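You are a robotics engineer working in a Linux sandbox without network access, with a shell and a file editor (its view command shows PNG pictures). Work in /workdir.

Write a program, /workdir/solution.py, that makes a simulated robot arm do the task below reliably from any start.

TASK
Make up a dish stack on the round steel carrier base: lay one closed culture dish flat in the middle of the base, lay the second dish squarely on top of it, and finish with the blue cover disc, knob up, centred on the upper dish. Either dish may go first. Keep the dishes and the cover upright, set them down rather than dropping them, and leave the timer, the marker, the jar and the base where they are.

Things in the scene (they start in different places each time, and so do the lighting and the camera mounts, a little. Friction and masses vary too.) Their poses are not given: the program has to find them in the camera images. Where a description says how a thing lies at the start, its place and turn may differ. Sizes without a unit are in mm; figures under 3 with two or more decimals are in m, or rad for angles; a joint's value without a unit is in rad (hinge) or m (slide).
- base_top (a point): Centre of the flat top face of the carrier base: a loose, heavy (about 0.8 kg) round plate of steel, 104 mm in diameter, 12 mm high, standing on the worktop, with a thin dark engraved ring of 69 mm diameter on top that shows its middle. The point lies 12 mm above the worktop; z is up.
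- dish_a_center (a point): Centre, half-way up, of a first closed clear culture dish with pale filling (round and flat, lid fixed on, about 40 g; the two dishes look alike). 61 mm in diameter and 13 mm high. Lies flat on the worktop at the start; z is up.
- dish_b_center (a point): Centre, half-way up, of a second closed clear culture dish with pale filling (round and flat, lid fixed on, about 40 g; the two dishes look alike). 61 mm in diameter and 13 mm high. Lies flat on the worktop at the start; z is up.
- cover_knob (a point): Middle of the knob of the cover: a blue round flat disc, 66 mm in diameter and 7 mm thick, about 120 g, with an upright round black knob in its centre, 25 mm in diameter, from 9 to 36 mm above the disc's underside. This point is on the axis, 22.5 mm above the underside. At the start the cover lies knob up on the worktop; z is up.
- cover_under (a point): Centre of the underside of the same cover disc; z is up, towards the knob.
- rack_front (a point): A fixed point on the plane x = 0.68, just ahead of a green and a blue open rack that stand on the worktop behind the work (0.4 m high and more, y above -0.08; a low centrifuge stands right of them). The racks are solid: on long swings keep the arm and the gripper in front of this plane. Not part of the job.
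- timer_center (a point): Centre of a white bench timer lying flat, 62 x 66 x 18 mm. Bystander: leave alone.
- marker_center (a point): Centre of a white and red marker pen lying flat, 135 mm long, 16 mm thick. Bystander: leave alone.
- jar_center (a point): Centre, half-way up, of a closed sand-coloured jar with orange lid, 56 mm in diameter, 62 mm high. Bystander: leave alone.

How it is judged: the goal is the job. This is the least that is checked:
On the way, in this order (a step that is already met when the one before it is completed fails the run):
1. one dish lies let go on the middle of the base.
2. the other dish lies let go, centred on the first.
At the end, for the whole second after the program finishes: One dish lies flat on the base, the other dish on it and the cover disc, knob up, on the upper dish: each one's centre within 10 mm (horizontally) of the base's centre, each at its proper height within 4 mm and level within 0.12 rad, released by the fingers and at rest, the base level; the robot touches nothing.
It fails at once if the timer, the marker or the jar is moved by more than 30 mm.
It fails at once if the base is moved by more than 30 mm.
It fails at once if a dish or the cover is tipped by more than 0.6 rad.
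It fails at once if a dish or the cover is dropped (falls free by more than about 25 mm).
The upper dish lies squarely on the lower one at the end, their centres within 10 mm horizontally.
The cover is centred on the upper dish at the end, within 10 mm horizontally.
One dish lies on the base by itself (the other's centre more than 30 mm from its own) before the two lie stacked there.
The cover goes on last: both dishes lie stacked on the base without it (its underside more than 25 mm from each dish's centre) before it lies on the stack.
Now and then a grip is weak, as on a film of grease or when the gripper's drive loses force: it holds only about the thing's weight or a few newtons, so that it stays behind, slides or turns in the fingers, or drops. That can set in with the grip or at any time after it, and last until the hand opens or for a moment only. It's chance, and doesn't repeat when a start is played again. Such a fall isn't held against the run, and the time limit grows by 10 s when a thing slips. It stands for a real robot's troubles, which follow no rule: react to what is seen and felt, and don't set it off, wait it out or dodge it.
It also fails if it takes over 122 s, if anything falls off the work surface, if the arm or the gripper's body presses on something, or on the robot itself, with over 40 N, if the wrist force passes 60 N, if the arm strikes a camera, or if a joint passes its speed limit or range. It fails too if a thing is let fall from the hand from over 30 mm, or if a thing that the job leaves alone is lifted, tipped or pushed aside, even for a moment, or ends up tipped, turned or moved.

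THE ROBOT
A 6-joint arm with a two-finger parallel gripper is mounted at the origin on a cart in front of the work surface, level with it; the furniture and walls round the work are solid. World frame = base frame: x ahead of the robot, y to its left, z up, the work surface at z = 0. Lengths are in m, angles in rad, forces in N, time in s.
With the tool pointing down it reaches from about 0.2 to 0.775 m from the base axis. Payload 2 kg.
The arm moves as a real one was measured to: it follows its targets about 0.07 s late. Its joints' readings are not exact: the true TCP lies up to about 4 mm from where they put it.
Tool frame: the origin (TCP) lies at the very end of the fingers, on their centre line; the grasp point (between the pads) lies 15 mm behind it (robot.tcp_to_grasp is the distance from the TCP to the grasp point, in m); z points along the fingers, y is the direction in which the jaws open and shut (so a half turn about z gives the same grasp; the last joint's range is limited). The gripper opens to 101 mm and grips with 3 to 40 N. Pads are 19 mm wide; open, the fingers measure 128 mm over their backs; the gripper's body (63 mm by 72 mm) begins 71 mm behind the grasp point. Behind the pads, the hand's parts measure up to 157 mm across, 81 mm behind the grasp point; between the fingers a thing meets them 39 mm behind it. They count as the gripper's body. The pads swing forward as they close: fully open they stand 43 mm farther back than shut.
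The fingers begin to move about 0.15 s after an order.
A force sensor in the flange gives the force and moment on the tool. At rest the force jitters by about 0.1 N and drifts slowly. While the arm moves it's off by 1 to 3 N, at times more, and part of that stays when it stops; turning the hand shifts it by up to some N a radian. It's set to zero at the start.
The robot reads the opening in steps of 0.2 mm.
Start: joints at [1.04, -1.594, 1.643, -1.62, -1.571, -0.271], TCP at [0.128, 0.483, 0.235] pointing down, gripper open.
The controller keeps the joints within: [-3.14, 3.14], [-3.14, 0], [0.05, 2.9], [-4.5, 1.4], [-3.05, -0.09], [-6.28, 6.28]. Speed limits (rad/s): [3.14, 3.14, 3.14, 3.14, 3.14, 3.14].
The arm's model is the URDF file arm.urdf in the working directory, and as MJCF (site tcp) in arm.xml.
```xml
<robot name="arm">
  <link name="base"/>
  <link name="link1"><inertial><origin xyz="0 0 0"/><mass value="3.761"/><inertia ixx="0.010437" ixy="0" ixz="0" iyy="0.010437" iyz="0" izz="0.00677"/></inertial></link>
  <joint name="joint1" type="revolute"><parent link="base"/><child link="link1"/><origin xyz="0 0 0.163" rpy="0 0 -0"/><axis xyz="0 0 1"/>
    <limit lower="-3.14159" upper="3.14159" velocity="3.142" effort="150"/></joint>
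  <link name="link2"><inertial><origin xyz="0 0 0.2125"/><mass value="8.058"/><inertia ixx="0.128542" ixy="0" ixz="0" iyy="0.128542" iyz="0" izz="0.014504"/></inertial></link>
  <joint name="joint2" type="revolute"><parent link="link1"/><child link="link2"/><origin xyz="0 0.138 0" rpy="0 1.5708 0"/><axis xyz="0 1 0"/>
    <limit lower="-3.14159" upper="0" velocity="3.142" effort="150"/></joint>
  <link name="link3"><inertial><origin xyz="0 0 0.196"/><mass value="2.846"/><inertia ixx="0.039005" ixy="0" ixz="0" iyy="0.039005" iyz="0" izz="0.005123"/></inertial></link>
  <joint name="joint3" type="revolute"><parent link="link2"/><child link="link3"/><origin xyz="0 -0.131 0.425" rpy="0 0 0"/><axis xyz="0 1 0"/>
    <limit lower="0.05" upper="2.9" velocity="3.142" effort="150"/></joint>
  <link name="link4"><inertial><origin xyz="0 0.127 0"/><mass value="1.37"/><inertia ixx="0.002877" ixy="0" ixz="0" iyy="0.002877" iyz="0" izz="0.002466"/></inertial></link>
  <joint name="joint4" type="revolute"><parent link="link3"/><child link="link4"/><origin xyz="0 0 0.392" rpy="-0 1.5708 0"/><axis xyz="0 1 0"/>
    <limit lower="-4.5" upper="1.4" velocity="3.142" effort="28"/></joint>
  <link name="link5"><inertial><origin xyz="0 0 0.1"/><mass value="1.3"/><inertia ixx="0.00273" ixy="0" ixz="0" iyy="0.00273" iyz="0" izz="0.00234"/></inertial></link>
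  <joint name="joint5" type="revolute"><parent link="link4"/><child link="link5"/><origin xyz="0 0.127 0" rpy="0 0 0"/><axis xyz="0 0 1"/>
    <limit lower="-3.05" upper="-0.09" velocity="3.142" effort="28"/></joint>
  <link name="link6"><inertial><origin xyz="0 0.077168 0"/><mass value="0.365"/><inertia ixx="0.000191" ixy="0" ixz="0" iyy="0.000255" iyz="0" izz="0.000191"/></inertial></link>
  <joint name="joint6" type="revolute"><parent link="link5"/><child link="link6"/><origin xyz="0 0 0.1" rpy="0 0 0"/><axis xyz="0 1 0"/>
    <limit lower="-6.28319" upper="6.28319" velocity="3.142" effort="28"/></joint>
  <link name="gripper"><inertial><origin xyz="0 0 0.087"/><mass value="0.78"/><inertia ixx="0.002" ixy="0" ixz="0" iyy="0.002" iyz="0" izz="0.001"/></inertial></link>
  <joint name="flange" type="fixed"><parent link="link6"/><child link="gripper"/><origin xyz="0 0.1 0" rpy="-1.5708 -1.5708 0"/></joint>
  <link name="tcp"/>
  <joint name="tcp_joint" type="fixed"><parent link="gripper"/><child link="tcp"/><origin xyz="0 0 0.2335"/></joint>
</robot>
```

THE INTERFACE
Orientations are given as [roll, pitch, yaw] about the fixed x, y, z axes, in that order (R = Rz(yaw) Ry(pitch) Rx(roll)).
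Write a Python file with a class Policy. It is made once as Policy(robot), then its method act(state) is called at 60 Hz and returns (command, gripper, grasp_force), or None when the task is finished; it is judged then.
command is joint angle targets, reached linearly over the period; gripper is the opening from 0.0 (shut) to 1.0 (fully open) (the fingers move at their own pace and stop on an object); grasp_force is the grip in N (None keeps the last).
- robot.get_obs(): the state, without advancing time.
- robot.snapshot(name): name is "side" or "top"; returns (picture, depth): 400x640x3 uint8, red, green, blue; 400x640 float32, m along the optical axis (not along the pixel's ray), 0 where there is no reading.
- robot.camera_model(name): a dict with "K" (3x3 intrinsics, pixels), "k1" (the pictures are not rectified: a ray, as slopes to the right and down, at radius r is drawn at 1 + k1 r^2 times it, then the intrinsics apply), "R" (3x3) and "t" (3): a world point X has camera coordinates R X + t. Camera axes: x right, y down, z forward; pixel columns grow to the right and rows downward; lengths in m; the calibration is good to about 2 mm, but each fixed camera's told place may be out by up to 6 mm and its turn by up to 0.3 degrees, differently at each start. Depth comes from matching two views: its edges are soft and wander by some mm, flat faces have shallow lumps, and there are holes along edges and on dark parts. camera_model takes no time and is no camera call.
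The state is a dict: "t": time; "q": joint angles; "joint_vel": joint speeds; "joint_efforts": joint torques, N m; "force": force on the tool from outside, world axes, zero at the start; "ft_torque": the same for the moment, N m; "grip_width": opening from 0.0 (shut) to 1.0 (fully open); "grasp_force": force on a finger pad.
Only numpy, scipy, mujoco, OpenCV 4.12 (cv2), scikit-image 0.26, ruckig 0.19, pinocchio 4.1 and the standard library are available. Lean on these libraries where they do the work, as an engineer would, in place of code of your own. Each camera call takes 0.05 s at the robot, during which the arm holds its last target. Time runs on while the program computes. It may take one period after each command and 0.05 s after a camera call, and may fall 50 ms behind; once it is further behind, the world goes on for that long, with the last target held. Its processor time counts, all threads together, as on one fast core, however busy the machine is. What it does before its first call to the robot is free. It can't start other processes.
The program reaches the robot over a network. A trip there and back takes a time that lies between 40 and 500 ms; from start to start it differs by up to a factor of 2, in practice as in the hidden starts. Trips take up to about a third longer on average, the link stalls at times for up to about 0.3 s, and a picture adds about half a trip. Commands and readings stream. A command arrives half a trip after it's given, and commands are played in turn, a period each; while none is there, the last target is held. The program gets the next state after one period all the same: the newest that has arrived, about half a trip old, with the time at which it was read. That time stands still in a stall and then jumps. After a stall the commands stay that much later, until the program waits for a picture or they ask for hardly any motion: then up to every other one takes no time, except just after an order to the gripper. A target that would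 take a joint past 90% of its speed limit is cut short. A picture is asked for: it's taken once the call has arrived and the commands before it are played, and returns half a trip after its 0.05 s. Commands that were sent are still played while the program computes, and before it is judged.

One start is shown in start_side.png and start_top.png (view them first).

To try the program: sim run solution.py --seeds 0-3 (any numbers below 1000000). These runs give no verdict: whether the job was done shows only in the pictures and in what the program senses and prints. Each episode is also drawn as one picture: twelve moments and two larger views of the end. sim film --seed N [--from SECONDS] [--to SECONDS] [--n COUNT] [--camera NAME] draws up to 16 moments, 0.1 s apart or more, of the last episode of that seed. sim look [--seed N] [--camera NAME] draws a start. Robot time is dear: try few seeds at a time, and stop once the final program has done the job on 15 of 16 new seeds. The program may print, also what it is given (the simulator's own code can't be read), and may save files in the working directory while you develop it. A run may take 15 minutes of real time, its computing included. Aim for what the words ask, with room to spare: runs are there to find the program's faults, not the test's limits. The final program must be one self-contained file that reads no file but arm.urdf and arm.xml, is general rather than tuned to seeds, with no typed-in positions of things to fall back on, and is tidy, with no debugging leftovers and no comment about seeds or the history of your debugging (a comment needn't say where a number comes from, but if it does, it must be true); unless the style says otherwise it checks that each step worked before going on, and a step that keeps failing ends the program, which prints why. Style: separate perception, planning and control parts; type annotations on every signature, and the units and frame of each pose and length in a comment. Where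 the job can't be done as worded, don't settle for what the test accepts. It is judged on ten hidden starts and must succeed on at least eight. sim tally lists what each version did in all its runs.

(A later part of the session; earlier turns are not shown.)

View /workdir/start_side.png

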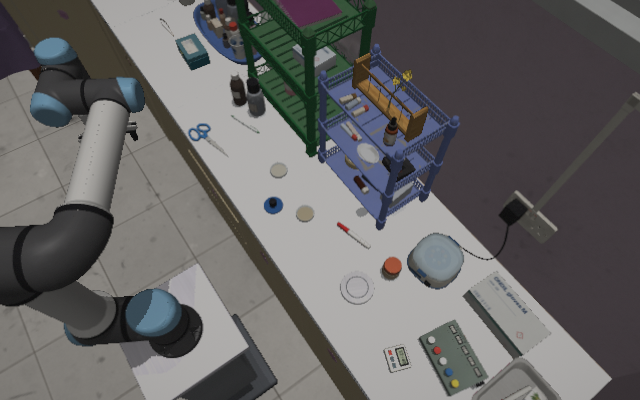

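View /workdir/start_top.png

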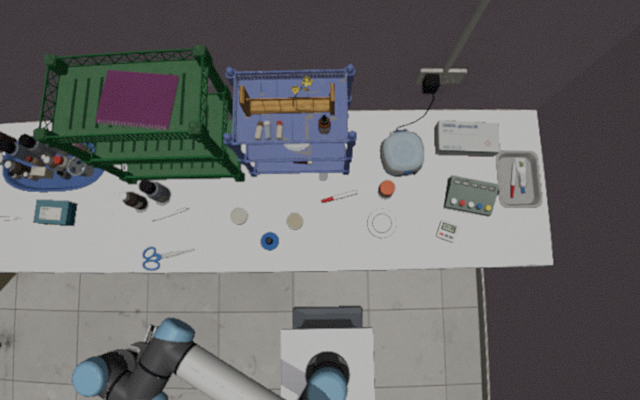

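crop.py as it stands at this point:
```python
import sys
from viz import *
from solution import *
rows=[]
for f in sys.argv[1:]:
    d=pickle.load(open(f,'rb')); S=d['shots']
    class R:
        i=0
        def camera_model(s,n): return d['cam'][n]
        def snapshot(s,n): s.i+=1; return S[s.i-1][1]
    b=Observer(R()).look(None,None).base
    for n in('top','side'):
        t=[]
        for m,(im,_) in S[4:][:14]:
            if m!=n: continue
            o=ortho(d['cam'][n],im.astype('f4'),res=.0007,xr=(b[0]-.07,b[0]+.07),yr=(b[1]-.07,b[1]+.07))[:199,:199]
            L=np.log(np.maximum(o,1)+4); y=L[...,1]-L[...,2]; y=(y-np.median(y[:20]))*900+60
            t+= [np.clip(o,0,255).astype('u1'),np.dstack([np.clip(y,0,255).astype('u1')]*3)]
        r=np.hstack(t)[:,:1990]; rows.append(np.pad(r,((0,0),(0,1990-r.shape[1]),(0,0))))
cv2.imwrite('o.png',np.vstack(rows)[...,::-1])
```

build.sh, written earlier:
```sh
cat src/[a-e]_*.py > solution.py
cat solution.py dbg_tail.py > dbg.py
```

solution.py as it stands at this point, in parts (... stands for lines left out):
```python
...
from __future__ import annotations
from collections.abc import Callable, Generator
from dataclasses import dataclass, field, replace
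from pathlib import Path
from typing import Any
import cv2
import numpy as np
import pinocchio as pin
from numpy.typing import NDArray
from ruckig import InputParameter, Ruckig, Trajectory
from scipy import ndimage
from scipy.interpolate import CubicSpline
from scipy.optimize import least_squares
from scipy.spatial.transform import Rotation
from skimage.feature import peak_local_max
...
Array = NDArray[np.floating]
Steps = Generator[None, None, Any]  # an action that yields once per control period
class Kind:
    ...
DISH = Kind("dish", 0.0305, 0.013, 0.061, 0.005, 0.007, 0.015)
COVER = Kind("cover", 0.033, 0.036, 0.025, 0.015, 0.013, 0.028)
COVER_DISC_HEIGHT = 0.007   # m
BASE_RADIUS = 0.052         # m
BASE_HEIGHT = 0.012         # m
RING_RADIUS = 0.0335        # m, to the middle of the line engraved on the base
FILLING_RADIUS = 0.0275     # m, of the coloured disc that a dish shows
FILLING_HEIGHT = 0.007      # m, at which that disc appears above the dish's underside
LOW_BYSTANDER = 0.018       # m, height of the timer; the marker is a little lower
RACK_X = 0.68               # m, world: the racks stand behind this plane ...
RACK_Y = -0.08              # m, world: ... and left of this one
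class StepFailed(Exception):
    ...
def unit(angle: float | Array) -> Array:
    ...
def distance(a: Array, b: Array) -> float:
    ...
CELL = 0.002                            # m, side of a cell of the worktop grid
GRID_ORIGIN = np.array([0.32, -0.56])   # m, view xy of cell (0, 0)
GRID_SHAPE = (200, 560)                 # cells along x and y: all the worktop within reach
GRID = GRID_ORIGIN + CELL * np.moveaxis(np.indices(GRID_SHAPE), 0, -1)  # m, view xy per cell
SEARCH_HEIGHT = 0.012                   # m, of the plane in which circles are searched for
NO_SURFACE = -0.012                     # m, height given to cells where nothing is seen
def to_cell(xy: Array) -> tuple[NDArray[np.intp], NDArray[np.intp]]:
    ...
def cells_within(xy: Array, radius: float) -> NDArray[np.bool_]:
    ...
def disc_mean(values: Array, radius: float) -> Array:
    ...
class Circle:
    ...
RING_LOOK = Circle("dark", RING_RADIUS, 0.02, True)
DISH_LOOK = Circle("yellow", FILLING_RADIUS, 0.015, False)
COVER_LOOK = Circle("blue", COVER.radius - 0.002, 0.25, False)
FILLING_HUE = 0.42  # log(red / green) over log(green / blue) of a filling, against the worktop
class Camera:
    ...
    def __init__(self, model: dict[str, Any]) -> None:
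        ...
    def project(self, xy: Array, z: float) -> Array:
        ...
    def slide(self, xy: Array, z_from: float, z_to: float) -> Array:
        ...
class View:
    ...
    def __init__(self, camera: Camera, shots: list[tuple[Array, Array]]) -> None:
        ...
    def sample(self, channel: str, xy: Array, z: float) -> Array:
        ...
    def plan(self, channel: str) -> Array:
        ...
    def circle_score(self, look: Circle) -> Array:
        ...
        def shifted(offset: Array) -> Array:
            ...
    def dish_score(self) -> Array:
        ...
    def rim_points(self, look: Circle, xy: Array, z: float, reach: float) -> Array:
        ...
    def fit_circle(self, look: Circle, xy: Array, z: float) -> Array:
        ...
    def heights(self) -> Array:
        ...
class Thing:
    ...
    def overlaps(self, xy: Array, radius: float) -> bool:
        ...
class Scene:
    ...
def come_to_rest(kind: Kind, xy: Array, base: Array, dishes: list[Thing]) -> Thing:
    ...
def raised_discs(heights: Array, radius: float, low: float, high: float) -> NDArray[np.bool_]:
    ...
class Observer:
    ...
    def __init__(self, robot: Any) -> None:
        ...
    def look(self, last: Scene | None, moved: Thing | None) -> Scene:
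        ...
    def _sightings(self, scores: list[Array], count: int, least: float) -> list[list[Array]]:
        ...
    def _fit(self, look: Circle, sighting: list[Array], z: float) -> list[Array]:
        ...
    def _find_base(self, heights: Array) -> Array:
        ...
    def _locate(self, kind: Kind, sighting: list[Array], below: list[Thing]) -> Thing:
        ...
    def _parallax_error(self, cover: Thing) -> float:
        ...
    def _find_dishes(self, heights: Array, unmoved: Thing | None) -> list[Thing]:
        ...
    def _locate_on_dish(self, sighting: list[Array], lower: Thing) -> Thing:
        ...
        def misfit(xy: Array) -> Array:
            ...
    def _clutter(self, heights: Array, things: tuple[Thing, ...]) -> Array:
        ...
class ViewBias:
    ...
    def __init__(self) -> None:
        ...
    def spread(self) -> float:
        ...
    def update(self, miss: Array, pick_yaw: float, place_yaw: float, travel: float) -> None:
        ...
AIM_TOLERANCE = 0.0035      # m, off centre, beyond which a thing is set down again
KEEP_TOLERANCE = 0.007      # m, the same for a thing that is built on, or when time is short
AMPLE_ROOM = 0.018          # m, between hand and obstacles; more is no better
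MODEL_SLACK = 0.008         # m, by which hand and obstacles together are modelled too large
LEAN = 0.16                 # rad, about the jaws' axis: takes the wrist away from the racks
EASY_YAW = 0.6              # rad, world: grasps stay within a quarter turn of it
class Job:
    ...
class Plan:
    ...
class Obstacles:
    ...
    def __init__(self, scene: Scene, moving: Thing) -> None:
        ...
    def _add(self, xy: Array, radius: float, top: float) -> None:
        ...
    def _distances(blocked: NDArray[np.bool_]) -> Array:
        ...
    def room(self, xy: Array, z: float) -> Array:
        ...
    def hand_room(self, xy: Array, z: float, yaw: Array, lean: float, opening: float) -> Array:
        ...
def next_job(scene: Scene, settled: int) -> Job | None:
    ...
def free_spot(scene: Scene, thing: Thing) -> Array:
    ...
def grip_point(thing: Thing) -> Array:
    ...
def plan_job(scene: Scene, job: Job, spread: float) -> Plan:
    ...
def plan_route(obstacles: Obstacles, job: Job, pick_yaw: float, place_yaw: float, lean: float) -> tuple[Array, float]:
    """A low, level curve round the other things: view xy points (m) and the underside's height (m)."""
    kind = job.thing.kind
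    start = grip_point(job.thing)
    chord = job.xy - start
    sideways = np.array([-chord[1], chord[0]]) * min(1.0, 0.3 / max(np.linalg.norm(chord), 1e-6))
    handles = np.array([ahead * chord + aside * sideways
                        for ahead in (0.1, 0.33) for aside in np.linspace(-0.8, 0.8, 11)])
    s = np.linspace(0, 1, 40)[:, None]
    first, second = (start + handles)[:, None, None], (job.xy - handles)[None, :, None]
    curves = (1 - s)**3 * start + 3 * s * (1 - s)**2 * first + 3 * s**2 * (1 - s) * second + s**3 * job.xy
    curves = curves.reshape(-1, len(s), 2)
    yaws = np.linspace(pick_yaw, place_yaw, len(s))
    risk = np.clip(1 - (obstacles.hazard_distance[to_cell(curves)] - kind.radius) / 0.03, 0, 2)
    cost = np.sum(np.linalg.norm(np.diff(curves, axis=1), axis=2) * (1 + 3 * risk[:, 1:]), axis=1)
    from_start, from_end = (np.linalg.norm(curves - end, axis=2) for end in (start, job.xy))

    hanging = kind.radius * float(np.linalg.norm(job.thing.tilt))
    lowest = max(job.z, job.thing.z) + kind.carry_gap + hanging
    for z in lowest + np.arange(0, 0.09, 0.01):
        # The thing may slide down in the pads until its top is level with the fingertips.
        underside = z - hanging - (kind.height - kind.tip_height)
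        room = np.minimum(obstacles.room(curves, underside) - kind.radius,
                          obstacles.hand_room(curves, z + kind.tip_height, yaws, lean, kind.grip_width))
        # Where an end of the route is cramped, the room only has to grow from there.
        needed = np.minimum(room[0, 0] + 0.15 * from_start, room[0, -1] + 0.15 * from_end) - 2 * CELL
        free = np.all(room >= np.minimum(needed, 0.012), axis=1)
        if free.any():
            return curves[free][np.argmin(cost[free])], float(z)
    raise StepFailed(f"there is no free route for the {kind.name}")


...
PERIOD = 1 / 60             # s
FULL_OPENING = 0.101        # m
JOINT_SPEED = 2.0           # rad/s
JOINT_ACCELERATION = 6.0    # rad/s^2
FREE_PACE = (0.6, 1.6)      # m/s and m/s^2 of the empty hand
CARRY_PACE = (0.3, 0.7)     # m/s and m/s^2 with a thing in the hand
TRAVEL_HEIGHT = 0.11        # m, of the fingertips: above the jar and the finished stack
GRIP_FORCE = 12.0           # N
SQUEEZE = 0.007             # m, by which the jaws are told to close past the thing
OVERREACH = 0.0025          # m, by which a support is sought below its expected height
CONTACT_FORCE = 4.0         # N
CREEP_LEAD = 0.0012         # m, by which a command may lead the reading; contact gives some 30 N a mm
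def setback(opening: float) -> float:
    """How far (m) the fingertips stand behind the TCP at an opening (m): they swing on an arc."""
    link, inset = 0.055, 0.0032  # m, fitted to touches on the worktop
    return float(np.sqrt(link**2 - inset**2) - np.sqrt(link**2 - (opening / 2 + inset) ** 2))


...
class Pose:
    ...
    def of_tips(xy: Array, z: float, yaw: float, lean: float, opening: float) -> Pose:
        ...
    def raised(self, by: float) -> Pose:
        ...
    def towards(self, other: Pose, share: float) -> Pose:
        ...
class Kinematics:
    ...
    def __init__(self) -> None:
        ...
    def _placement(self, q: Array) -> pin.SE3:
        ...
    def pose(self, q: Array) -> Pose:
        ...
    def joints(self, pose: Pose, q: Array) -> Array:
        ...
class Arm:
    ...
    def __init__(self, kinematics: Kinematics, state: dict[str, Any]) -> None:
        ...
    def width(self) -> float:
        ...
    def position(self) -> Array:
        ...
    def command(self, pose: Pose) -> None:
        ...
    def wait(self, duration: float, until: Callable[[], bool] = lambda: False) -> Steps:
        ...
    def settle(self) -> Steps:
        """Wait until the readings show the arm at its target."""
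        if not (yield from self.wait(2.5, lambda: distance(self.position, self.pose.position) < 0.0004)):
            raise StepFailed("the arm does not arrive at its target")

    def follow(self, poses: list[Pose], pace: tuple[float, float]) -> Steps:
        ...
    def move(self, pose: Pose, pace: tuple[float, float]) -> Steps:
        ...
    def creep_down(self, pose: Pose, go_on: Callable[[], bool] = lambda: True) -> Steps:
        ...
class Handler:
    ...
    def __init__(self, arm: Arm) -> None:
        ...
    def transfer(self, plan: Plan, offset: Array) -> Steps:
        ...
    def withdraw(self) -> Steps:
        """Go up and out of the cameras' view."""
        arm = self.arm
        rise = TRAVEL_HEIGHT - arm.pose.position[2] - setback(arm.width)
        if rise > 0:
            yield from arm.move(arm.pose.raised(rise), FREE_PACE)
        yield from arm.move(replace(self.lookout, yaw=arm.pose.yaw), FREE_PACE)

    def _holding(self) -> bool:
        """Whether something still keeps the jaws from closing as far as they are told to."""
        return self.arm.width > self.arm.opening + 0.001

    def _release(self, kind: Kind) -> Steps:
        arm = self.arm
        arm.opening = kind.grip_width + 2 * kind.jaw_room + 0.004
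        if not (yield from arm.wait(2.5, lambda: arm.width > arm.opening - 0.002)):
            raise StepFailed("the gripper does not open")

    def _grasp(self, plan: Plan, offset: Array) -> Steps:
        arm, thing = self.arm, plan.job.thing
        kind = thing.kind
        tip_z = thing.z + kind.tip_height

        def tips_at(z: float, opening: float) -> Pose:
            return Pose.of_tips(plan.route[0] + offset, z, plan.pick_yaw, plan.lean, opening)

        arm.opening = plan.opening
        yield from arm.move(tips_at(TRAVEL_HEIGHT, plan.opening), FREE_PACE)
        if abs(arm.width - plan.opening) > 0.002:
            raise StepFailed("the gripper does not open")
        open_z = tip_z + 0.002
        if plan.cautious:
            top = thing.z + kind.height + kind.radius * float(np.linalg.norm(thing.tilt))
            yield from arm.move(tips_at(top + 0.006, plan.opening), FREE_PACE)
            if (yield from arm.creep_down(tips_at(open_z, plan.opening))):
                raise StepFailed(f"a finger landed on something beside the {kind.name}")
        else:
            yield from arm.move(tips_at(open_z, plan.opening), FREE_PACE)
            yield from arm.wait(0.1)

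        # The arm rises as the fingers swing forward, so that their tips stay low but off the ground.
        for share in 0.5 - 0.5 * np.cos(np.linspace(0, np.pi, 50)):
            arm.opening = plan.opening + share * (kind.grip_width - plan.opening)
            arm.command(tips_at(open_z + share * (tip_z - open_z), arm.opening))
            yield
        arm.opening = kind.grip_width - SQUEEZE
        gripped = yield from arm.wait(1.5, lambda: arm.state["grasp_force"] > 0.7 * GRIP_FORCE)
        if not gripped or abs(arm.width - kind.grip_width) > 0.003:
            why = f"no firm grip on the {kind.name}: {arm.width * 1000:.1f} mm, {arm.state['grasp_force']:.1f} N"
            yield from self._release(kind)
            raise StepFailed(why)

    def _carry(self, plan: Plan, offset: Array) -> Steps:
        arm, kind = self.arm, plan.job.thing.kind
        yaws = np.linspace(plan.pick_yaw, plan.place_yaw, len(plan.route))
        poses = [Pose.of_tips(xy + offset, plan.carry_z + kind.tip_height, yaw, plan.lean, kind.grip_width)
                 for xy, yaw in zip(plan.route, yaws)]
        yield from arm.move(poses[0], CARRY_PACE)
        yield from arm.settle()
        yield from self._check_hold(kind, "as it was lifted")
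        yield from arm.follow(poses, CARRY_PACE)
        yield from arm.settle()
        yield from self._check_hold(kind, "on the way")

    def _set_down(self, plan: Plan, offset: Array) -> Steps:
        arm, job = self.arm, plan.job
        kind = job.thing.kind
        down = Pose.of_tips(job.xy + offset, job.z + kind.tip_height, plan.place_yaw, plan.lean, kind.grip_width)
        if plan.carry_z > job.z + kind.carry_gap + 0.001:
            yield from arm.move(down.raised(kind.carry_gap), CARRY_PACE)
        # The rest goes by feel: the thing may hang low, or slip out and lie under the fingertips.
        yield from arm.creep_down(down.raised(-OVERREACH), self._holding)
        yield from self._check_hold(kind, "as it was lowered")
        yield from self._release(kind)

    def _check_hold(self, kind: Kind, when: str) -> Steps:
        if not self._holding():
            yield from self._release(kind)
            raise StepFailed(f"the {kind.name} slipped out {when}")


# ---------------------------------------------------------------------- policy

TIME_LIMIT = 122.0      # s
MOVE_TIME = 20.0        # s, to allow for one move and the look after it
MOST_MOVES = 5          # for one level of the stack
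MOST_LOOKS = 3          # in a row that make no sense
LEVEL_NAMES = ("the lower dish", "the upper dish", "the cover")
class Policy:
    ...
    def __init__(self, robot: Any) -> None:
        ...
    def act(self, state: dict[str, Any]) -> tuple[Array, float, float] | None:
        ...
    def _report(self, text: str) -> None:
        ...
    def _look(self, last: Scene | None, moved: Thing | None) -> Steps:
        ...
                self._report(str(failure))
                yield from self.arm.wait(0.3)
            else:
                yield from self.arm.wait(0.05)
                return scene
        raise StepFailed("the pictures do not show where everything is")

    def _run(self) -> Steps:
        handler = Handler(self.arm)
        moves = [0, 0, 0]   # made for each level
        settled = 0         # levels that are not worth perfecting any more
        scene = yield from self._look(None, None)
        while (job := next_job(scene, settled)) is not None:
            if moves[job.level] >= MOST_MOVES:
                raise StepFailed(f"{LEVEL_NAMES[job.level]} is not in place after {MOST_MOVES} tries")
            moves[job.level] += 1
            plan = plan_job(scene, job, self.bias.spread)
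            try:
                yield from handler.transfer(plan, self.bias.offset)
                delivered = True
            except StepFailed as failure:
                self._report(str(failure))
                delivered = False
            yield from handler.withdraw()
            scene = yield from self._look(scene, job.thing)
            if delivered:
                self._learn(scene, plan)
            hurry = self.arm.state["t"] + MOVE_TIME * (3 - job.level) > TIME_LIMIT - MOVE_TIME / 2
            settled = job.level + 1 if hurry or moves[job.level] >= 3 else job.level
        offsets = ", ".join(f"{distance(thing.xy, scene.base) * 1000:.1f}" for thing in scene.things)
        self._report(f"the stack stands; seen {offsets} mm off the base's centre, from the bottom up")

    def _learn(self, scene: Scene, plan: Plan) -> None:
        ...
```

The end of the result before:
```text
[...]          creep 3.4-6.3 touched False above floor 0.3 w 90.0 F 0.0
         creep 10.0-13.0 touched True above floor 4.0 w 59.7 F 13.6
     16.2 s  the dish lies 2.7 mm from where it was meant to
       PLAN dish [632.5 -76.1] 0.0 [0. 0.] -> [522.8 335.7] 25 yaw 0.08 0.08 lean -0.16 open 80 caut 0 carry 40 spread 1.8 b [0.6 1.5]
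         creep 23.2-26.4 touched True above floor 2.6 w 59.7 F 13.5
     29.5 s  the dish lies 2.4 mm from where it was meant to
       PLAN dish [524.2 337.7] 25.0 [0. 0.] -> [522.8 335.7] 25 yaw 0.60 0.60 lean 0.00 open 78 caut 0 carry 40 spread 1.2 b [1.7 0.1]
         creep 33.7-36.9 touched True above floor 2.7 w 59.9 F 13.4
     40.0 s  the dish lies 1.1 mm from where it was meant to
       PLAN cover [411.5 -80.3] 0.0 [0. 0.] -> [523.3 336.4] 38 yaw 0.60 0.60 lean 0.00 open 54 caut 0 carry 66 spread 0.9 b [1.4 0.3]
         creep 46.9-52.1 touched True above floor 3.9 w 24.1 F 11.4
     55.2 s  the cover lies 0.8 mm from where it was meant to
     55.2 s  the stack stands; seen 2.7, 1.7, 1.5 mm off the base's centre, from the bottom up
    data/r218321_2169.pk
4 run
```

```bash
cd /workdir; cat > inj_tail.py <<'E'

_tr=Handler.transfer
def transfer(self,plan,offset):
    L=plan.job.level
    if INJ.get(L):
        mode,d=INJ[L].pop(0); u=plan.route[-8]-plan.route[-1]; u=u/max(np.linalg.norm(u),1e-9)
        print('   INJECT',mode,d)
        if mode=='put':
            sh=u*d; plan=replace(plan,job=replace(plan.job,xy=plan.job.xy+sh),route=plan.route+np.linspace(0,1,40)[:,None]*sh)
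            yield from _tr(self,plan,offset); raise StepFailed('injected')
        POL.drop=(plan.job.xy+offset,d,plan.job.thing.kind)
    yield from _tr(self,plan,offset)
Handler.transfer=transfer
_P2=Policy
class Policy(_P2):
    drop=None; n=0; w=0
    def act(s,st):
        o=super().act(st)
        if o is None: return o
        if s.drop and st['grasp_force']>5 and distance(s.kinematics.pose(s.arm.q).position[:2],s.drop[0])<s.drop[1]:
            s.n=14; s.w=s.drop[2].grip_width+.002; s.drop=None
        if s.n: s.n-=1; return o[0],s.w/FULL_OPENING,o[2]
        return o
E
mk(){ (cat dbg.py; echo "INJ=$2"; cat inj_tail.py) > $1; }
mk injA.py "{0:[('put',.066)],1:[('put',.042)]}"; mk injB.py "{1:[('put',.017)],2:[('put',.045)]}"; mk injC.py "{1:[('drop',.075)],2:[('drop',.16)]}"
sim run injA.py --seeds 2; sim run injB.py --seeds 3; sim run injC.py --seeds 4
```

```text
seed 2: ran (112.82 s, 1.77 s of it while the program computed)
  peaks (forces smoothed over 0.04 s; joint_speed as a share of its limit): {'wrist_N': 16.54, 'joint_speed': 0.63}
  printed:
       PLAN dish [526.1 437.3] 0.0 [0. 0.] -> [521.2 158.6] 12 yaw 0.60 -0.97 lean 0.00 open 90 caut 1 carry 27 spread 5.0 b [0. 0.]
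       INJECT put 0.066
         creep 3.3-6.5 touched False above floor 0.4 w 90.0 F 0.0
         creep 10.0-13.9 touched True above floor 1.2 w 59.7 F 13.5
     14.4 s  injected
       PLAN dish [523.5 233.5] 6.9 [0.01 0.22] -> [521.2 158.6] 12 yaw 1.56 -0.01 lean 0.00 open 90 caut 1 carry 34 spread 5.0 b [0. 0.]
         creep 20.1-24.8 touched False above floor 0.4 w 90.0 F 0.0
         creep 28.5-31.1 touched True above floor 7.8 w 59.7 F 13.4
     34.6 s  the dish lies 2.6 mm from where it was meant to
       PLAN dish [ 492.  -129.9] 0.0 [0. 0.] -> [520.6 159.8] 25 yaw 0.60 -0.97 lean 0.00 open 90 caut 1 carry 40 spread 5.0 b [0. 0.]
       INJECT put 0.042
         creep 37.0-40.2 touched False above floor 0.3 w 90.0 F 0.0
         creep 44.0-47.6 touched True above floor 2.9 w 59.7 F 13.5
     48.1 s  injected
       PLAN dish [509.5 109.5] 19.4 [-0.05 -0.24] -> [520.8 160.2] 25 yaw 1.39 -0.19 lean 0.00 open 90 caut 1 carry 47 spread 5.0 b [0. 0.]
         creep 53.9-58.7 touched False above floor 0.4 w 90.0 F 0.0
         creep 62.5-65.6 touched True above floor 9.4 w 59.2 F 15.4
     69.0 s  the dish lies 4.9 mm from where it was meant to
       PLAN dish [521.8 165. ] 25.0 [0. 0.] -> [520.8 160.2] 25 yaw 0.60 -0.97 lean 0.00 open 90 caut 1 carry 40 spread 5.0 b [0. 0.]
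         creep 71.0-74.2 touched False above floor 0.4 w 90.0 F 0.0
         creep 77.3-80.9 touched True above floor 2.7 w 59.7 F 13.5
     84.3 s  the dish lies 10.2 mm from where it was meant to
       PLAN dish [522.6 170.2] 25.0 [0. 0.] -> [520.8 160.2] 25 yaw 0.60 0.60 lean 0.00 open 79 caut 0 carry 40 spread 1.4 b [-5.5 -4.2]
         creep 89.2-92.8 touched True above floor 2.7 w 59.7 F 13.4
     96.2 s  the dish lies 1.4 mm from where it was meant to
       PLAN cover [576.   9.] 0.0 [0. 0.] -> [521.4 158.9] 38 yaw 0.60 0.60 lean 0.00 open 54 caut 0 carry 66 spread 0.9 b [-6.4 -3.6]
         creep 102.0-108.0 touched True above floor 2.5 w 24.4 F 11.2
    111.3 s  the cover lies 0.4 mm from where it was meant to
    111.3 s  the stack stands; seen 3.2, 0.6, 0.6 mm off the base's centre, from the bottom up
    data/r218489_2258.pk
seed 2 drawn, picture: /workdir/pics/film_18_2.png
1 run
seed 3: ran (129.11 s, 2.09 s of it while the program computed)
  peaks (forces smoothed over 0.04 s; joint_speed as a share of its limit): {'wrist_N': 21.38, 'joint_speed': 0.63}
  printed:
       PLAN dish [536.5 352.2] 0.0 [0. 0.] -> [498.5 245.7] 12 yaw 0.60 -0.97 lean 0.00 open 90 caut 1 carry 27 spread 5.0 b [0. 0.]
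         creep 3.8-7.8 touched False above floor 0.3 w 90.0 F 0.0
         creep 11.3-15.9 touched True above floor 2.1 w 59.9 F 13.5
     19.5 s  the dish lies 10.8 mm from where it was meant to
       PLAN dish [501.6 235.4] 12.0 [0. 0.] -> [498.5 245.7] 12 yaw 0.60 0.60 lean 0.00 open 80 caut 0 carry 27 spread 1.5 b [-0.9  7.3]
         creep 24.7-29.0 touched True above floor 2.8 w 59.7 F 13.5
     32.7 s  the dish lies 0.6 mm from where it was meant to
       PLAN dish [ 560.3 -341.3] 0.0 [0. 0.] -> [498.8 245.9] 25 yaw 0.60 0.60 lean 0.00 open 78 caut 0 carry 40 spread 0.9 b [-1.   7.3]
       INJECT put 0.017
         creep 40.9-45.9 touched False above floor 0.3 w 60.1 F 6.4
     46.5 s  injected
       PLAN dish [503.8 227.4] 25.0 [0. 0.] -> [498.8 245.9] 25 yaw 0.60 0.60 lean 0.00 open 78 caut 0 carry 40 spread 0.9 b [-1.   7.3]
     54.0 s  the dish slipped out as it was lifted
       PLAN dish [504.5 226.6] 25.0 [0. 0.] -> [498.8 245.9] 25 yaw 0.60 0.60 lean 0.00 open 78 caut 0 carry 40 spread 0.9 b [-1.   7.3]
         creep 61.8-66.2 touched True above floor 2.8 w 59.7 F 13.4
     69.7 s  the dish lies 2.3 mm from where it was meant to
       PLAN cover [442.7  29. ] 0.0 [0. 0.] -> [499.3 246.7] 38 yaw 0.60 0.60 lean 0.00 open 54 caut 0 carry 66 spread 0.9 b [-0.7  7. ]
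       INJECT put 0.045
         creep 75.7-83.1 touched True above floor 3.0 w 24.4 F 11.3
     83.8 s  injected
       PLAN cover [486.3 181.9] 8.6 [-0.05 -0.26] -> [499.3 246.6] 38 yaw 1.39 1.39 lean 0.00 open 54 caut 1 carry 75 spread 0.9 b [-0.7  7. ]
         creep 88.9-98.9 touched False above floor 0.4 w 53.5 F 0.0
         creep 102.6-108.3 touched True above floor 10.8 w 24.1 F 11.7
    111.7 s  the cover lies 9.2 mm from where it was meant to
       PLAN cover [504.4 254.3] 38.0 [0. 0.] -> [499.3 246.6] 38 yaw 0.60 0.60 lean 0.00 open 54 caut 0 carry 66 spread 0.9 b [-0.7  7. ]
         creep 116.6-124.1 touched True above floor 2.6 w 24.1 F 11.4
    127.6 s  the cover lies 0.5 mm from where it was meant to
    127.6 s  the stack stands; seen 0.6, 2.3, 0.7 mm off the base's centre, from the bottom up
    data/r218625_2277.pk
seed 3 drawn, picture: /workdir/pics/film_19_3.png
1 run
seed 4: ran (84.52 s, 1.7 s of it while the program computed)
  peaks (forces smoothed over 0.04 s; joint_speed as a share of its limit): {'wrist_N': 17.69, 'joint_speed': 0.63}
  printed:
       PLAN dish [ 506.8 -297.9] 0.0 [0. 0.] -> [ 596.6 -113.8] 12 yaw 0.77 -0.80 lean 0.00 open 90 caut 1 carry 37 spread 5.0 b [0. 0.]
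         creep 4.0-7.3 touched False above floor 0.3 w 90.0 F 0.0
         creep 11.3-14.9 touched True above floor 2.9 w 59.7 F 13.6
     18.8 s  the dish lies 5.7 mm from where it was meant to
       PLAN dish [ 593.1 -118.3] 12.0 [0. 0.] -> [ 596.6 -113.8] 12 yaw 0.60 0.60 lean 0.00 open 80 caut 0 carry 27 spread 1.7 b [6.8 0.8]
         creep 23.9-27.3 touched True above floor 2.8 w 59.7 F 13.6
     31.1 s  the dish lies 1.0 mm from where it was meant to
       PLAN dish [581.3 315.1] 0.0 [0. 0.] -> [ 597.  -114.1] 25 yaw 0.60 0.60 lean 0.00 open 78 caut 0 carry 40 spread 1.0 b [6.1 1.3]
       INJECT drop 0.075
     38.2 s  the dish slipped out on the way
       PLAN dish [585.5 -47.8] 8.1 [-0.04  0.26] -> [ 597.  -113.9] 25 yaw 1.73 1.56 lean 0.00 open 78 caut 1 carry 48 spread 1.0 b [6.1 1.3]
         creep 44.0-48.7 touched False above floor 0.4 w 77.9 F 0.0
         creep 52.1-54.5 touched True above floor 8.6 w 59.7 F 13.4
     58.2 s  the dish lies 1.9 mm from where it was meant to
       PLAN cover [473. 125.] 0.0 [0. 0.] -> [ 596.9 -114.8] 38 yaw 0.60 0.60 lean 0.00 open 54 caut 0 carry 66 spread 1.0 b [6.1 1.3]
       INJECT drop 0.16
     64.8 s  the cover slipped out on the way
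       PLAN cover [524.6 -32.2] 0.0 [0. 0.] -> [ 596.8 -115. ] 38 yaw 0.16 0.16 lean 0.00 open 54 caut 0 carry 66 spread 1.0 b [6.1 1.3]
         creep 73.6-79.3 touched True above floor 3.2 w 24.1 F 11.3
     83.0 s  the cover lies 0.9 mm from where it was meant to
     83.0 s  the stack stands; seen 0.9, 2.4, 0.8 mm off the base's centre, from the bottom up
    data/r218730_2305.pk
seed 4 drawn, picture: /workdir/pics/film_20_4.png
1 run
```

```bash
cd /workdir; python crop.py data/r218489_2258.pk data/r218730_2305.pk; sed -i 's/S\[4:\]\[:14\]/S[4:][-10:]/' crop.py; cp o.png o1.png; python crop.py data/r218489_2258.pk data/r218625_2277.pk data/r218730_2305.pk; python replay.py data/r218489_2258.pk | grep -v level
```

View /workdir/o.png

```text
data/r218489_2258.pk
  [([5.0, 278.6], 0), ([-29.1, -288.5], 0), ([54.9, -149.6], 0)] 0
  [([2.3, 74.9], 7), ([-29.1, -288.5], 0), ([54.8, -149.6], 0)] 0
  [([-1.1, 2.3], 12), ([-29.2, -288.6], 0), ([54.9, -149.5], 0)] 1
  [([-0.7, 3.2], 12), ([-11.7, -49.1], 19), ([54.9, -149.5], 0)] 1
  [([-0.7, 3.2], 12), ([0.6, 6.4], 25), ([54.9, -149.6], 0)] 1
  [([-0.7, 3.2], 12), ([1.4, 11.6], 25), ([54.8, -149.6], 0)] 1
  [([-0.7, 3.2], 12), ([0.5, 0.4], 25), ([54.8, -149.6], 0)] 2
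  [([-0.7, 3.2], 12), ([0.5, 0.4], 25), ([0.0, 0.6], 38)] None
```

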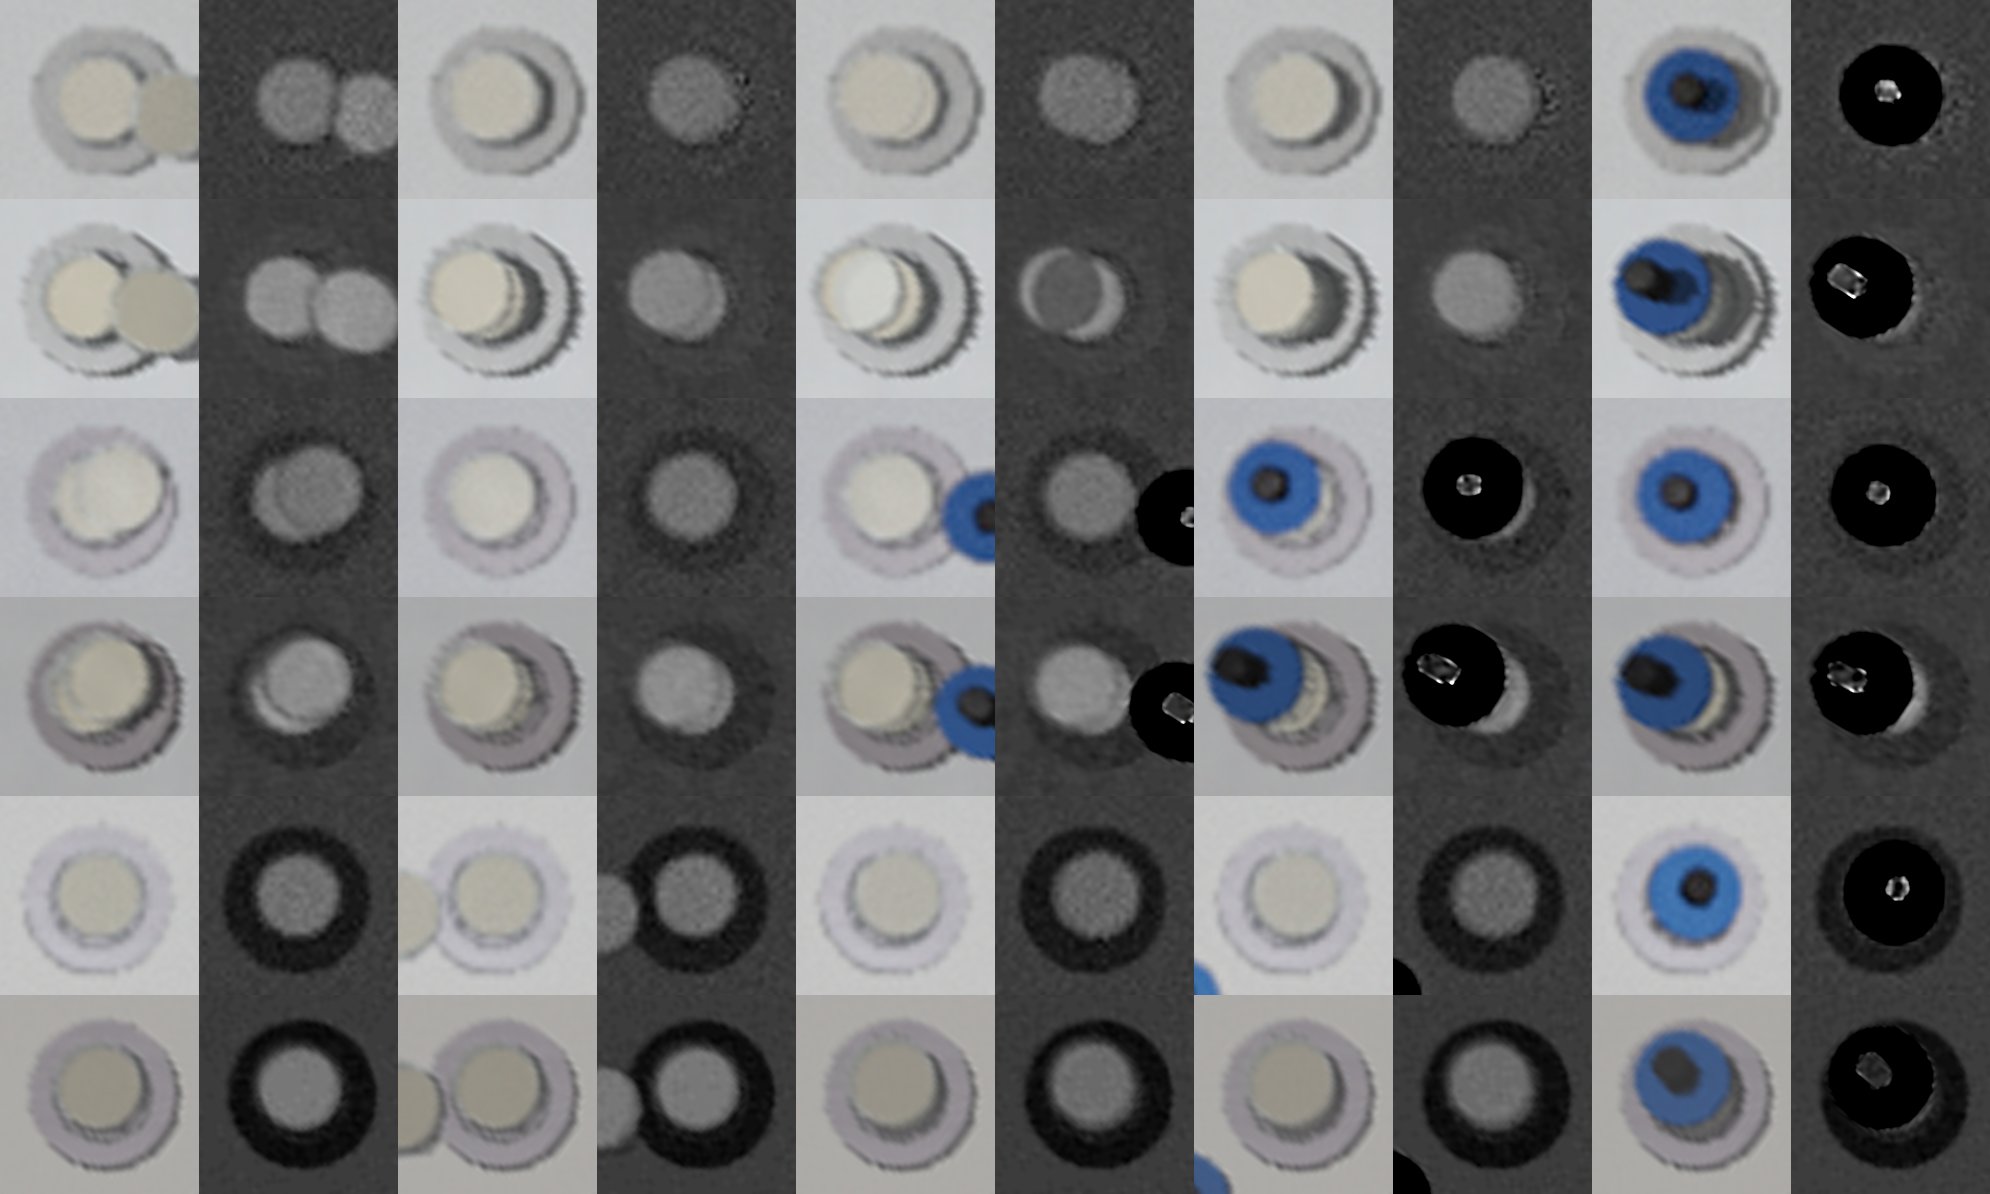

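```bash
cd /workdir; python - <<'E'
def ed(f,*pairs):
    s=open(f).read()
    for a,b in pairs:
        assert a in s,a; s=s.replace(a,b)
    open(f,'w').write(s)
ed('src/d_plan.py',
 ('''    chord = job.xy - start
''','''    # A thing that was leaning stays tilted in the pads, so its underside is not below them.
    end = job.xy + Rotation.from_euler("z", place_yaw - pick_yaw).as_matrix()[:2, :2] @ (start - job.thing.xy)
    chord = end - start
'''),
 ('(job.xy - handles)','(end - handles)'),('s**3 * job.xy','s**3 * end'),
 ('(np.linalg.norm(curves - end, axis=2) for end in (start, job.xy))','(np.linalg.norm(curves - point, axis=2) for point in (start, end))'),
 ('''    """A low, level curve round the other things: view xy points (m) and the underside's height (m)."""''',
  '''    """A low, level curve round the other things: view xy points (m) and the underside's height (m).

    Chosen from a family of cubic Bezier curves. Angles are as in Plan.
    """'''))
ed('src/e_ctrl.py',
 ('# m, fitted to touches on the worktop',"# m: a finger's link, and its end's distance from the pivot sideways when shut"),
 ('''        if not (yield from self.wait(2.5, lambda: distance(self.position, self.pose.position) < 0.0004)):
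''','''        yield from self.wait(2.0, lambda: distance(self.position, self.pose.position) < 0.0004)
        if distance(self.position, self.pose.position) > 0.002:
'''),
 ('''        down = Pose.of_tips(job.xy + offset, job.z + kind.tip_height, plan.place_yaw, plan.lean, kind.grip_width)
''','''        down = Pose.of_tips(plan.route[-1] + offset, job.z + kind.tip_height,
                            plan.place_yaw, plan.lean, kind.grip_width)
'''),
 ('def _holding','def holding'),('self._holding','self.holding'),
 ('''    def _release(self, kind: Kind) -> Steps:
''','''    def _release(self, kind: Kind) -> Steps:
        """Open the jaws just clear of the thing."""
'''),
 ('''    def _grasp(self, plan: Plan, offset: Array) -> Steps:
''','''    def _grasp(self, plan: Plan, offset: Array) -> Steps:
        """Come down over the thing and grip it; offset (m) as in transfer."""
'''),
 ('''        def tips_at(z: float, opening: float) -> Pose:
''','''        def tips_at(z: float, opening: float) -> Pose:
            """World pose over the thing, with the fingertips at height z and opening apart (m)."""
'''),
 ('''    def _carry(self, plan: Plan, offset: Array) -> Steps:
''','''    def _carry(self, plan: Plan, offset: Array) -> Steps:
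        """Lift the thing and follow the route; offset (m) as in transfer."""
'''),
 ('''    def _set_down(self, plan: Plan, offset: Array) -> Steps:
''','''    def _set_down(self, plan: Plan, offset: Array) -> Steps:
        """Lower the thing onto its support and let go; offset (m) as in transfer."""
'''),
 ('''    def _check_hold(self, kind: Kind, when: str) -> Steps:
''','''    def _check_hold(self, kind: Kind, when: str) -> Steps:
        """Open the hand and fail if it has come to be empty."""
'''),
 ('''            plan = plan_job(scene, job, self.bias.spread)
            try:
                yield from handler.transfer(plan, self.bias.offset)
                delivered = True
            except StepFailed as failure:
                self._report(str(failure))
                delivered = False
            yield from handler.withdraw()
            scene = yield from self._look(scene, job.thing)
            if delivered:
                self._learn(scene, plan)
''','''            done = yield from self._attempt(handler, scene, job)
            yield from handler.withdraw()
            scene = yield from self._look(scene, job.thing)
            if done is not None:
                self._learn(scene, done)
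'''),
 ('''    def _run(self) -> Steps:
''','''    def _attempt(self, handler: Handler, scene: Scene, job: Job) -> Steps:
        """Plan and make one move; returns the plan if the thing was set down, else None."""
        try:
            plan = plan_job(scene, job, self.bias.spread)
            yield from handler.transfer(plan, self.bias.offset)
        except StepFailed as failure:
            if handler.holding():  # starting over would let the thing fall
                raise
            self._report(str(failure))
            return None
        return plan

    def _run(self) -> Steps:
        """The whole job."""
'''),
 ('''        return self.arm.width > self.arm.opening + 0.001''','''        return self.arm.width > self.arm.opening + 0.001'''))
ed('src/e_ctrl.py',("# m: a finger's link, and its end's distance from the pivot sideways when shut","# m: the arc's radius, and how far out along it the shut tips stand"))
E
sh build.sh; python -m pyflakes solution.py 2>/dev/null; awk 'length>120' solution.py; wc -l solution.py; python replay.py data/r*.pk | grep -c FAIL; sed -n '255,400p' solution.py; sim run solution.py --seeds 100-103 | grep -v drawn
```

```text
961 solution.py
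0
        if offset < radius:
            thing = Thing(kind, xy, top)
        else:
            slope = (top - thing.z) / (offset - radius + kind.radius)
            thing = Thing(kind, xy, thing.z + slope * kind.radius, min(slope, 0.5) * (xy - centre) / offset)
    return thing


def raised_discs(heights: Array, radius: float, low: float, high: float) -> NDArray[np.bool_]:
    """Grid cells near the middle of a disc of this radius that mostly stands between two heights (all m)."""
    within = ((heights > low) & (heights < high)).astype(np.float32)
    mostly = (disc_mean(within, radius) > 0.7).astype(np.uint8)
    return cv2.dilate(mostly, np.ones((11, 11), np.uint8)) > 0


class Observer:
    """Turns pictures from the two cameras into a Scene. The arm must be out of the way."""

    def __init__(self, robot: Any) -> None:
        self.robot = robot
        self.cameras = {name: Camera(robot.camera_model(name)) for name in ("top", "side")}
        self.base: Array | None = None  # m, view xy
        self.views: list[View] = []

    def look(self, last: Scene | None, moved: Thing | None) -> Scene:
        """The scene now, given the last one and the thing of it that has been handled since."""
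        count = 2 if self.base is None else 1
        self.views = [View(camera, [self.robot.snapshot(name) for _ in range(count)])
                      for name, camera in self.cameras.items()]
        top, side = (view.heights() for view in self.views)
        highest = np.maximum(top, side)
        heights = np.where(np.minimum(top, side) <= NO_SURFACE, highest, (top + side) / 2)
        if self.base is None:
            self.base = self._find_base(heights)

        covers = self._sightings([view.circle_score(COVER_LOOK) for view in self.views], 1, 0.7)
        if not covers:
            raise StepFailed("the cover is not to be seen")
        dishes = list(last.things[:2]) if last else []
        cover = self._locate(COVER, covers[0], dishes)
        if not (dishes and cover.overlaps(dishes[1].xy, DISH.radius) and cover.z > dishes[1].z):
            dishes = self._find_dishes(heights, next((d for d in dishes if d is not moved), None))
            cover = self._locate(COVER, covers[0], dishes)
        elif not cover.tilt.any() and self._parallax_error(cover) < -0.6 * DISH.height:
            raise StepFailed("the cover lies too low to be on both dishes")
        things = (dishes[0], dishes[1], cover)
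        void = ndimage.binary_opening(heights <= NO_SURFACE, np.ones((5, 5)), border_value=1)
        return Scene(self.base, things, self._clutter(np.where(highest > 0.025, highest, heights), things), void)

    def _sightings(self, scores: list[Array], count: int, least: float) -> list[list[Array]]:
        """The best circles that both views show: for each, one view point (m) per view, at SEARCH_HEIGHT."""
        top, side = (0.8 * score + 0.2 * cv2.GaussianBlur(score, (0, 0), 1.0) for score in scores)
        slack = 0.026  # m, for parallax and the cameras' disagreement
        size = 2 * round(slack / CELL) + 1
        both = (top + cv2.dilate(side, cv2.getStructuringElement(cv2.MORPH_ELLIPSE, (size, size)))) / 2
        both[top < 0.2] = 0
        found = []
        for peak in peak_local_max(both, min_distance=9, threshold_abs=least, num_peaks=count, exclude_border=False):
            xy = GRID[tuple(peak)]
            match = np.argmax(np.where(cells_within(xy, slack + CELL), side, -1))
            found.append([xy, GRID.reshape(-1, 2)[match]])
        return found

    def _fit(self, look: Circle, sighting: list[Array], z: float) -> list[Array]:
        """Each view's centre (m, view) for a sighted circle that lies at height z (m)."""
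        return [view.fit_circle(look, view.camera.slide(xy, SEARCH_HEIGHT, z), z)
                for view, xy in zip(self.views, sighting)]

    def _find_base(self, heights: Array) -> Array:
        """View xy (m) of the base's ring. Shifts the cameras so that they agree on it."""
        plateau = raised_discs(heights, 0.04, 0.005, 0.02)
        rings = self._sightings([view.circle_score(RING_LOOK) * plateau for view in self.views], 1, 0.35)
        if not rings:
            raise StepFailed("the base is not to be seen")
        centres = self._fit(RING_LOOK, rings[0], BASE_HEIGHT)
        middle = np.mean(centres, axis=0)
        for view, centre in zip(self.views, centres):
            view.camera.position[:2] += middle - centre
        return middle

    def _locate(self, kind: Kind, sighting: list[Array], below: list[Thing]) -> Thing:
        """Pose of a sighted thing; its height follows from what lies under it."""
        look, rise = (DISH_LOOK, FILLING_HEIGHT) if kind is DISH else (COVER_LOOK, COVER_DISC_HEIGHT / 2)
        thing = come_to_rest(kind, sighting[0], self.base, below)
        for _ in range(2):
            top, side = self._fit(look, sighting, thing.z + rise)
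            xy = (top + side) / 2 if distance(top, side) < 0.008 else top
            thing = come_to_rest(kind, xy, self.base, below)
        return thing

    def _parallax_error(self, cover: Thing) -> float:
        """By how much (m) the two views put the cover higher than it is taken to be."""
        z = cover.z + COVER_DISC_HEIGHT / 2
        top, side = (view.fit_circle(COVER_LOOK, cover.xy, z) for view in self.views)
        top_run, side_run = (view.camera.slide(cover.xy, z, z + 1) for view in self.views)
        run = top_run - side_run
        return float((side - top) @ run / (run @ run))

    def _find_dishes(self, heights: Array, unmoved: Thing | None) -> list[Thing]:
        """Both dishes: first the lower one, or else the one nearer the base."""
        raised = raised_discs(heights, 0.022, 0.004, 0.05)
        scores = [view.dish_score() * raised for view in self.views]
        if unmoved is not None:
            # Dishes that overlap hide part of each other's rim, so less will do there.
            near = cells_within(unmoved.xy, 2 * DISH.radius + 0.01)
            sightings = self._sightings([score * near for score in scores], 2, 0.45)
            dishes = [self._locate(DISH, sighting, []) for sighting in sightings]
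            if len(dishes) == 2 and 0.02 < distance(dishes[0].xy, dishes[1].xy) < 2 * DISH.radius - 0.003:
                lower = int(np.argmin([distance(dish.xy, unmoved.xy) for dish in dishes]))
                return [dishes[lower], self._locate(DISH, sightings[1 - lower], [dishes[lower]])]
            level = np.median(heights[cells_within(unmoved.xy, 0.018)])
            if dishes and level > unmoved.z + 1.5 * DISH.height - 0.001:
                return [unmoved, self._locate_on_dish(sightings[0], unmoved)]
        dishes = [self._locate(DISH, sighting, []) for sighting in self._sightings(scores, 2, 0.7)]
        if len(dishes) < 2 or dishes[0].overlaps(dishes[1].xy, DISH.radius):
            raise StepFailed("the two dishes cannot be made out")
        return sorted(dishes, key=lambda dish: distance(dish.xy, self.base))

    def _locate_on_dish(self, sighting: list[Array], lower: Thing) -> Thing:
        """Pose of a dish that lies on another, from the outline that the two make together."""
        z = lower.z + DISH.height + FILLING_HEIGHT
        outlines = [view.rim_points(DISH_LOOK, view.camera.slide(xy, SEARCH_HEIGHT, z), z, 0.012)
                    for view, xy in zip(self.views, sighting)]
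        behind = [view.camera.slide(lower.xy, z - DISH.height, z) for view in self.views]

        def misfit(xy: Array) -> Array:
            return np.concatenate([
                np.minimum(np.linalg.norm(points - xy, axis=1), np.linalg.norm(points - centre, axis=1))
                for points, centre in zip(outlines, behind)]) - FILLING_RADIUS

        starts = [lower.xy, *(lower.xy + 0.008 * unit(np.arange(4) * np.pi / 2))]
        fits = [least_squares(misfit, start, loss="cauchy", f_scale=0.001, x_scale=0.001) for start in starts]
        return come_to_rest(DISH, min(fits, key=lambda fit: fit.cost).x, self.base, [lower])

    def _clutter(self, heights: Array, things: tuple[Thing, ...]) -> Array:
        """Generous heights (m) per grid cell of all but the base, the dishes and the cover."""
        red = np.minimum(*(view.plan("red") for view in self.views)) > 0.3  # the marker's thin cap
        solid = (heights > 0.0065) | red
        for xy, radius in [(self.base, BASE_RADIUS)] + [(thing.xy, thing.kind.radius) for thing in things]:
            solid &= ~cells_within(xy, radius + 0.007)
        labels, _ = ndimage.label(solid)
        solid &= np.bincount(labels.ravel())[labels] * CELL**2 > 0.012**2
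        clutter = np.where(solid, np.maximum(heights + 0.003, LOW_BYSTANDER), 0).astype(np.float32)
        clutter = cv2.dilate(clutter, np.ones((3, 3), np.uint8))
        clutter[(GRID[..., 0] >= RACK_X) & (GRID[..., 1] > RACK_Y)] = 1.0
        return clutter
seed 100: ran (64.33 s, 1.23 s of it while the program computed)
  peaks (forces smoothed over 0.04 s; joint_speed as a share of its limit): {'wrist_N': 15.23, 'joint_speed': 0.61}
  printed:
     18.4 s  the dish lies 16.1 mm from where it was meant to
     31.2 s  the dish lies 1.3 mm from where it was meant to
     45.3 s  the dish lies 0.8 mm from where it was meant to
     62.8 s  the cover lies 1.3 mm from where it was meant to
     62.8 s  the stack stands; seen 1.3, 0.9, 1.6 mm off the base's centre, from the bottom up
seed 101: ran (80.83 s, 1.82 s of it while the program computed)
  peaks (forces smoothed over 0.04 s; joint_speed as a share of its limit): {'wrist_N': 15.7, 'joint_speed': 0.63}
  printed:
     20.8 s  the dish lies 6.8 mm from where it was meant to
     34.6 s  the dish lies 1.1 mm from where it was meant to
     51.7 s  the dish lies 0.0 mm from where it was meant to
     57.2 s  the cover slipped out as it was lifted
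     79.2 s  the cover lies 1.0 mm from where it was meant to
     79.2 s  the stack stands; seen 1.1, 0.6, 0.7 mm off the base's centre, from the bottom up
seed 102: ran (75.47 s, 1.53 s of it while the program computed)
  peaks (forces smoothed over 0.04 s; joint_speed as a share of its limit): {'wrist_N': 18.99, 'joint_speed': 0.63}
  printed:
     20.4 s  the dish lies 7.8 mm from where it was meant to
     34.0 s  the dish lies 0.9 mm from where it was meant to
     49.5 s  the dish lies 0.4 mm from where it was meant to
     54.5 s  the cover slipped out as it was lifted
     73.9 s  the cover lies 0.8 mm from where it was meant to
     73.9 s  the stack stands; seen 0.9, 0.9, 0.5 mm off the base's centre, from the bottom up
seed 103: ran (78.76 s, 1.97 s of it while the program computed)
  peaks (forces smoothed over 0.04 s; joint_speed as a share of its limit): {'wrist_N': 25.54, 'joint_speed': 0.63}
  printed:
     18.8 s  the dish lies 12.5 mm from where it was meant to
     31.6 s  the dish lies 0.6 mm from where it was meant to
     46.4 s  the dish lies 0.4 mm from where it was meant to
     51.1 s  the cover slipped out as it was lifted
     58.4 s  the cover slipped out as it was lifted
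     77.2 s  the cover lies 0.9 mm from where it was meant to
     77.2 s  the stack stands; seen 0.6, 0.6, 0.6 mm off the base's centre, from the bottom up
4 run
```

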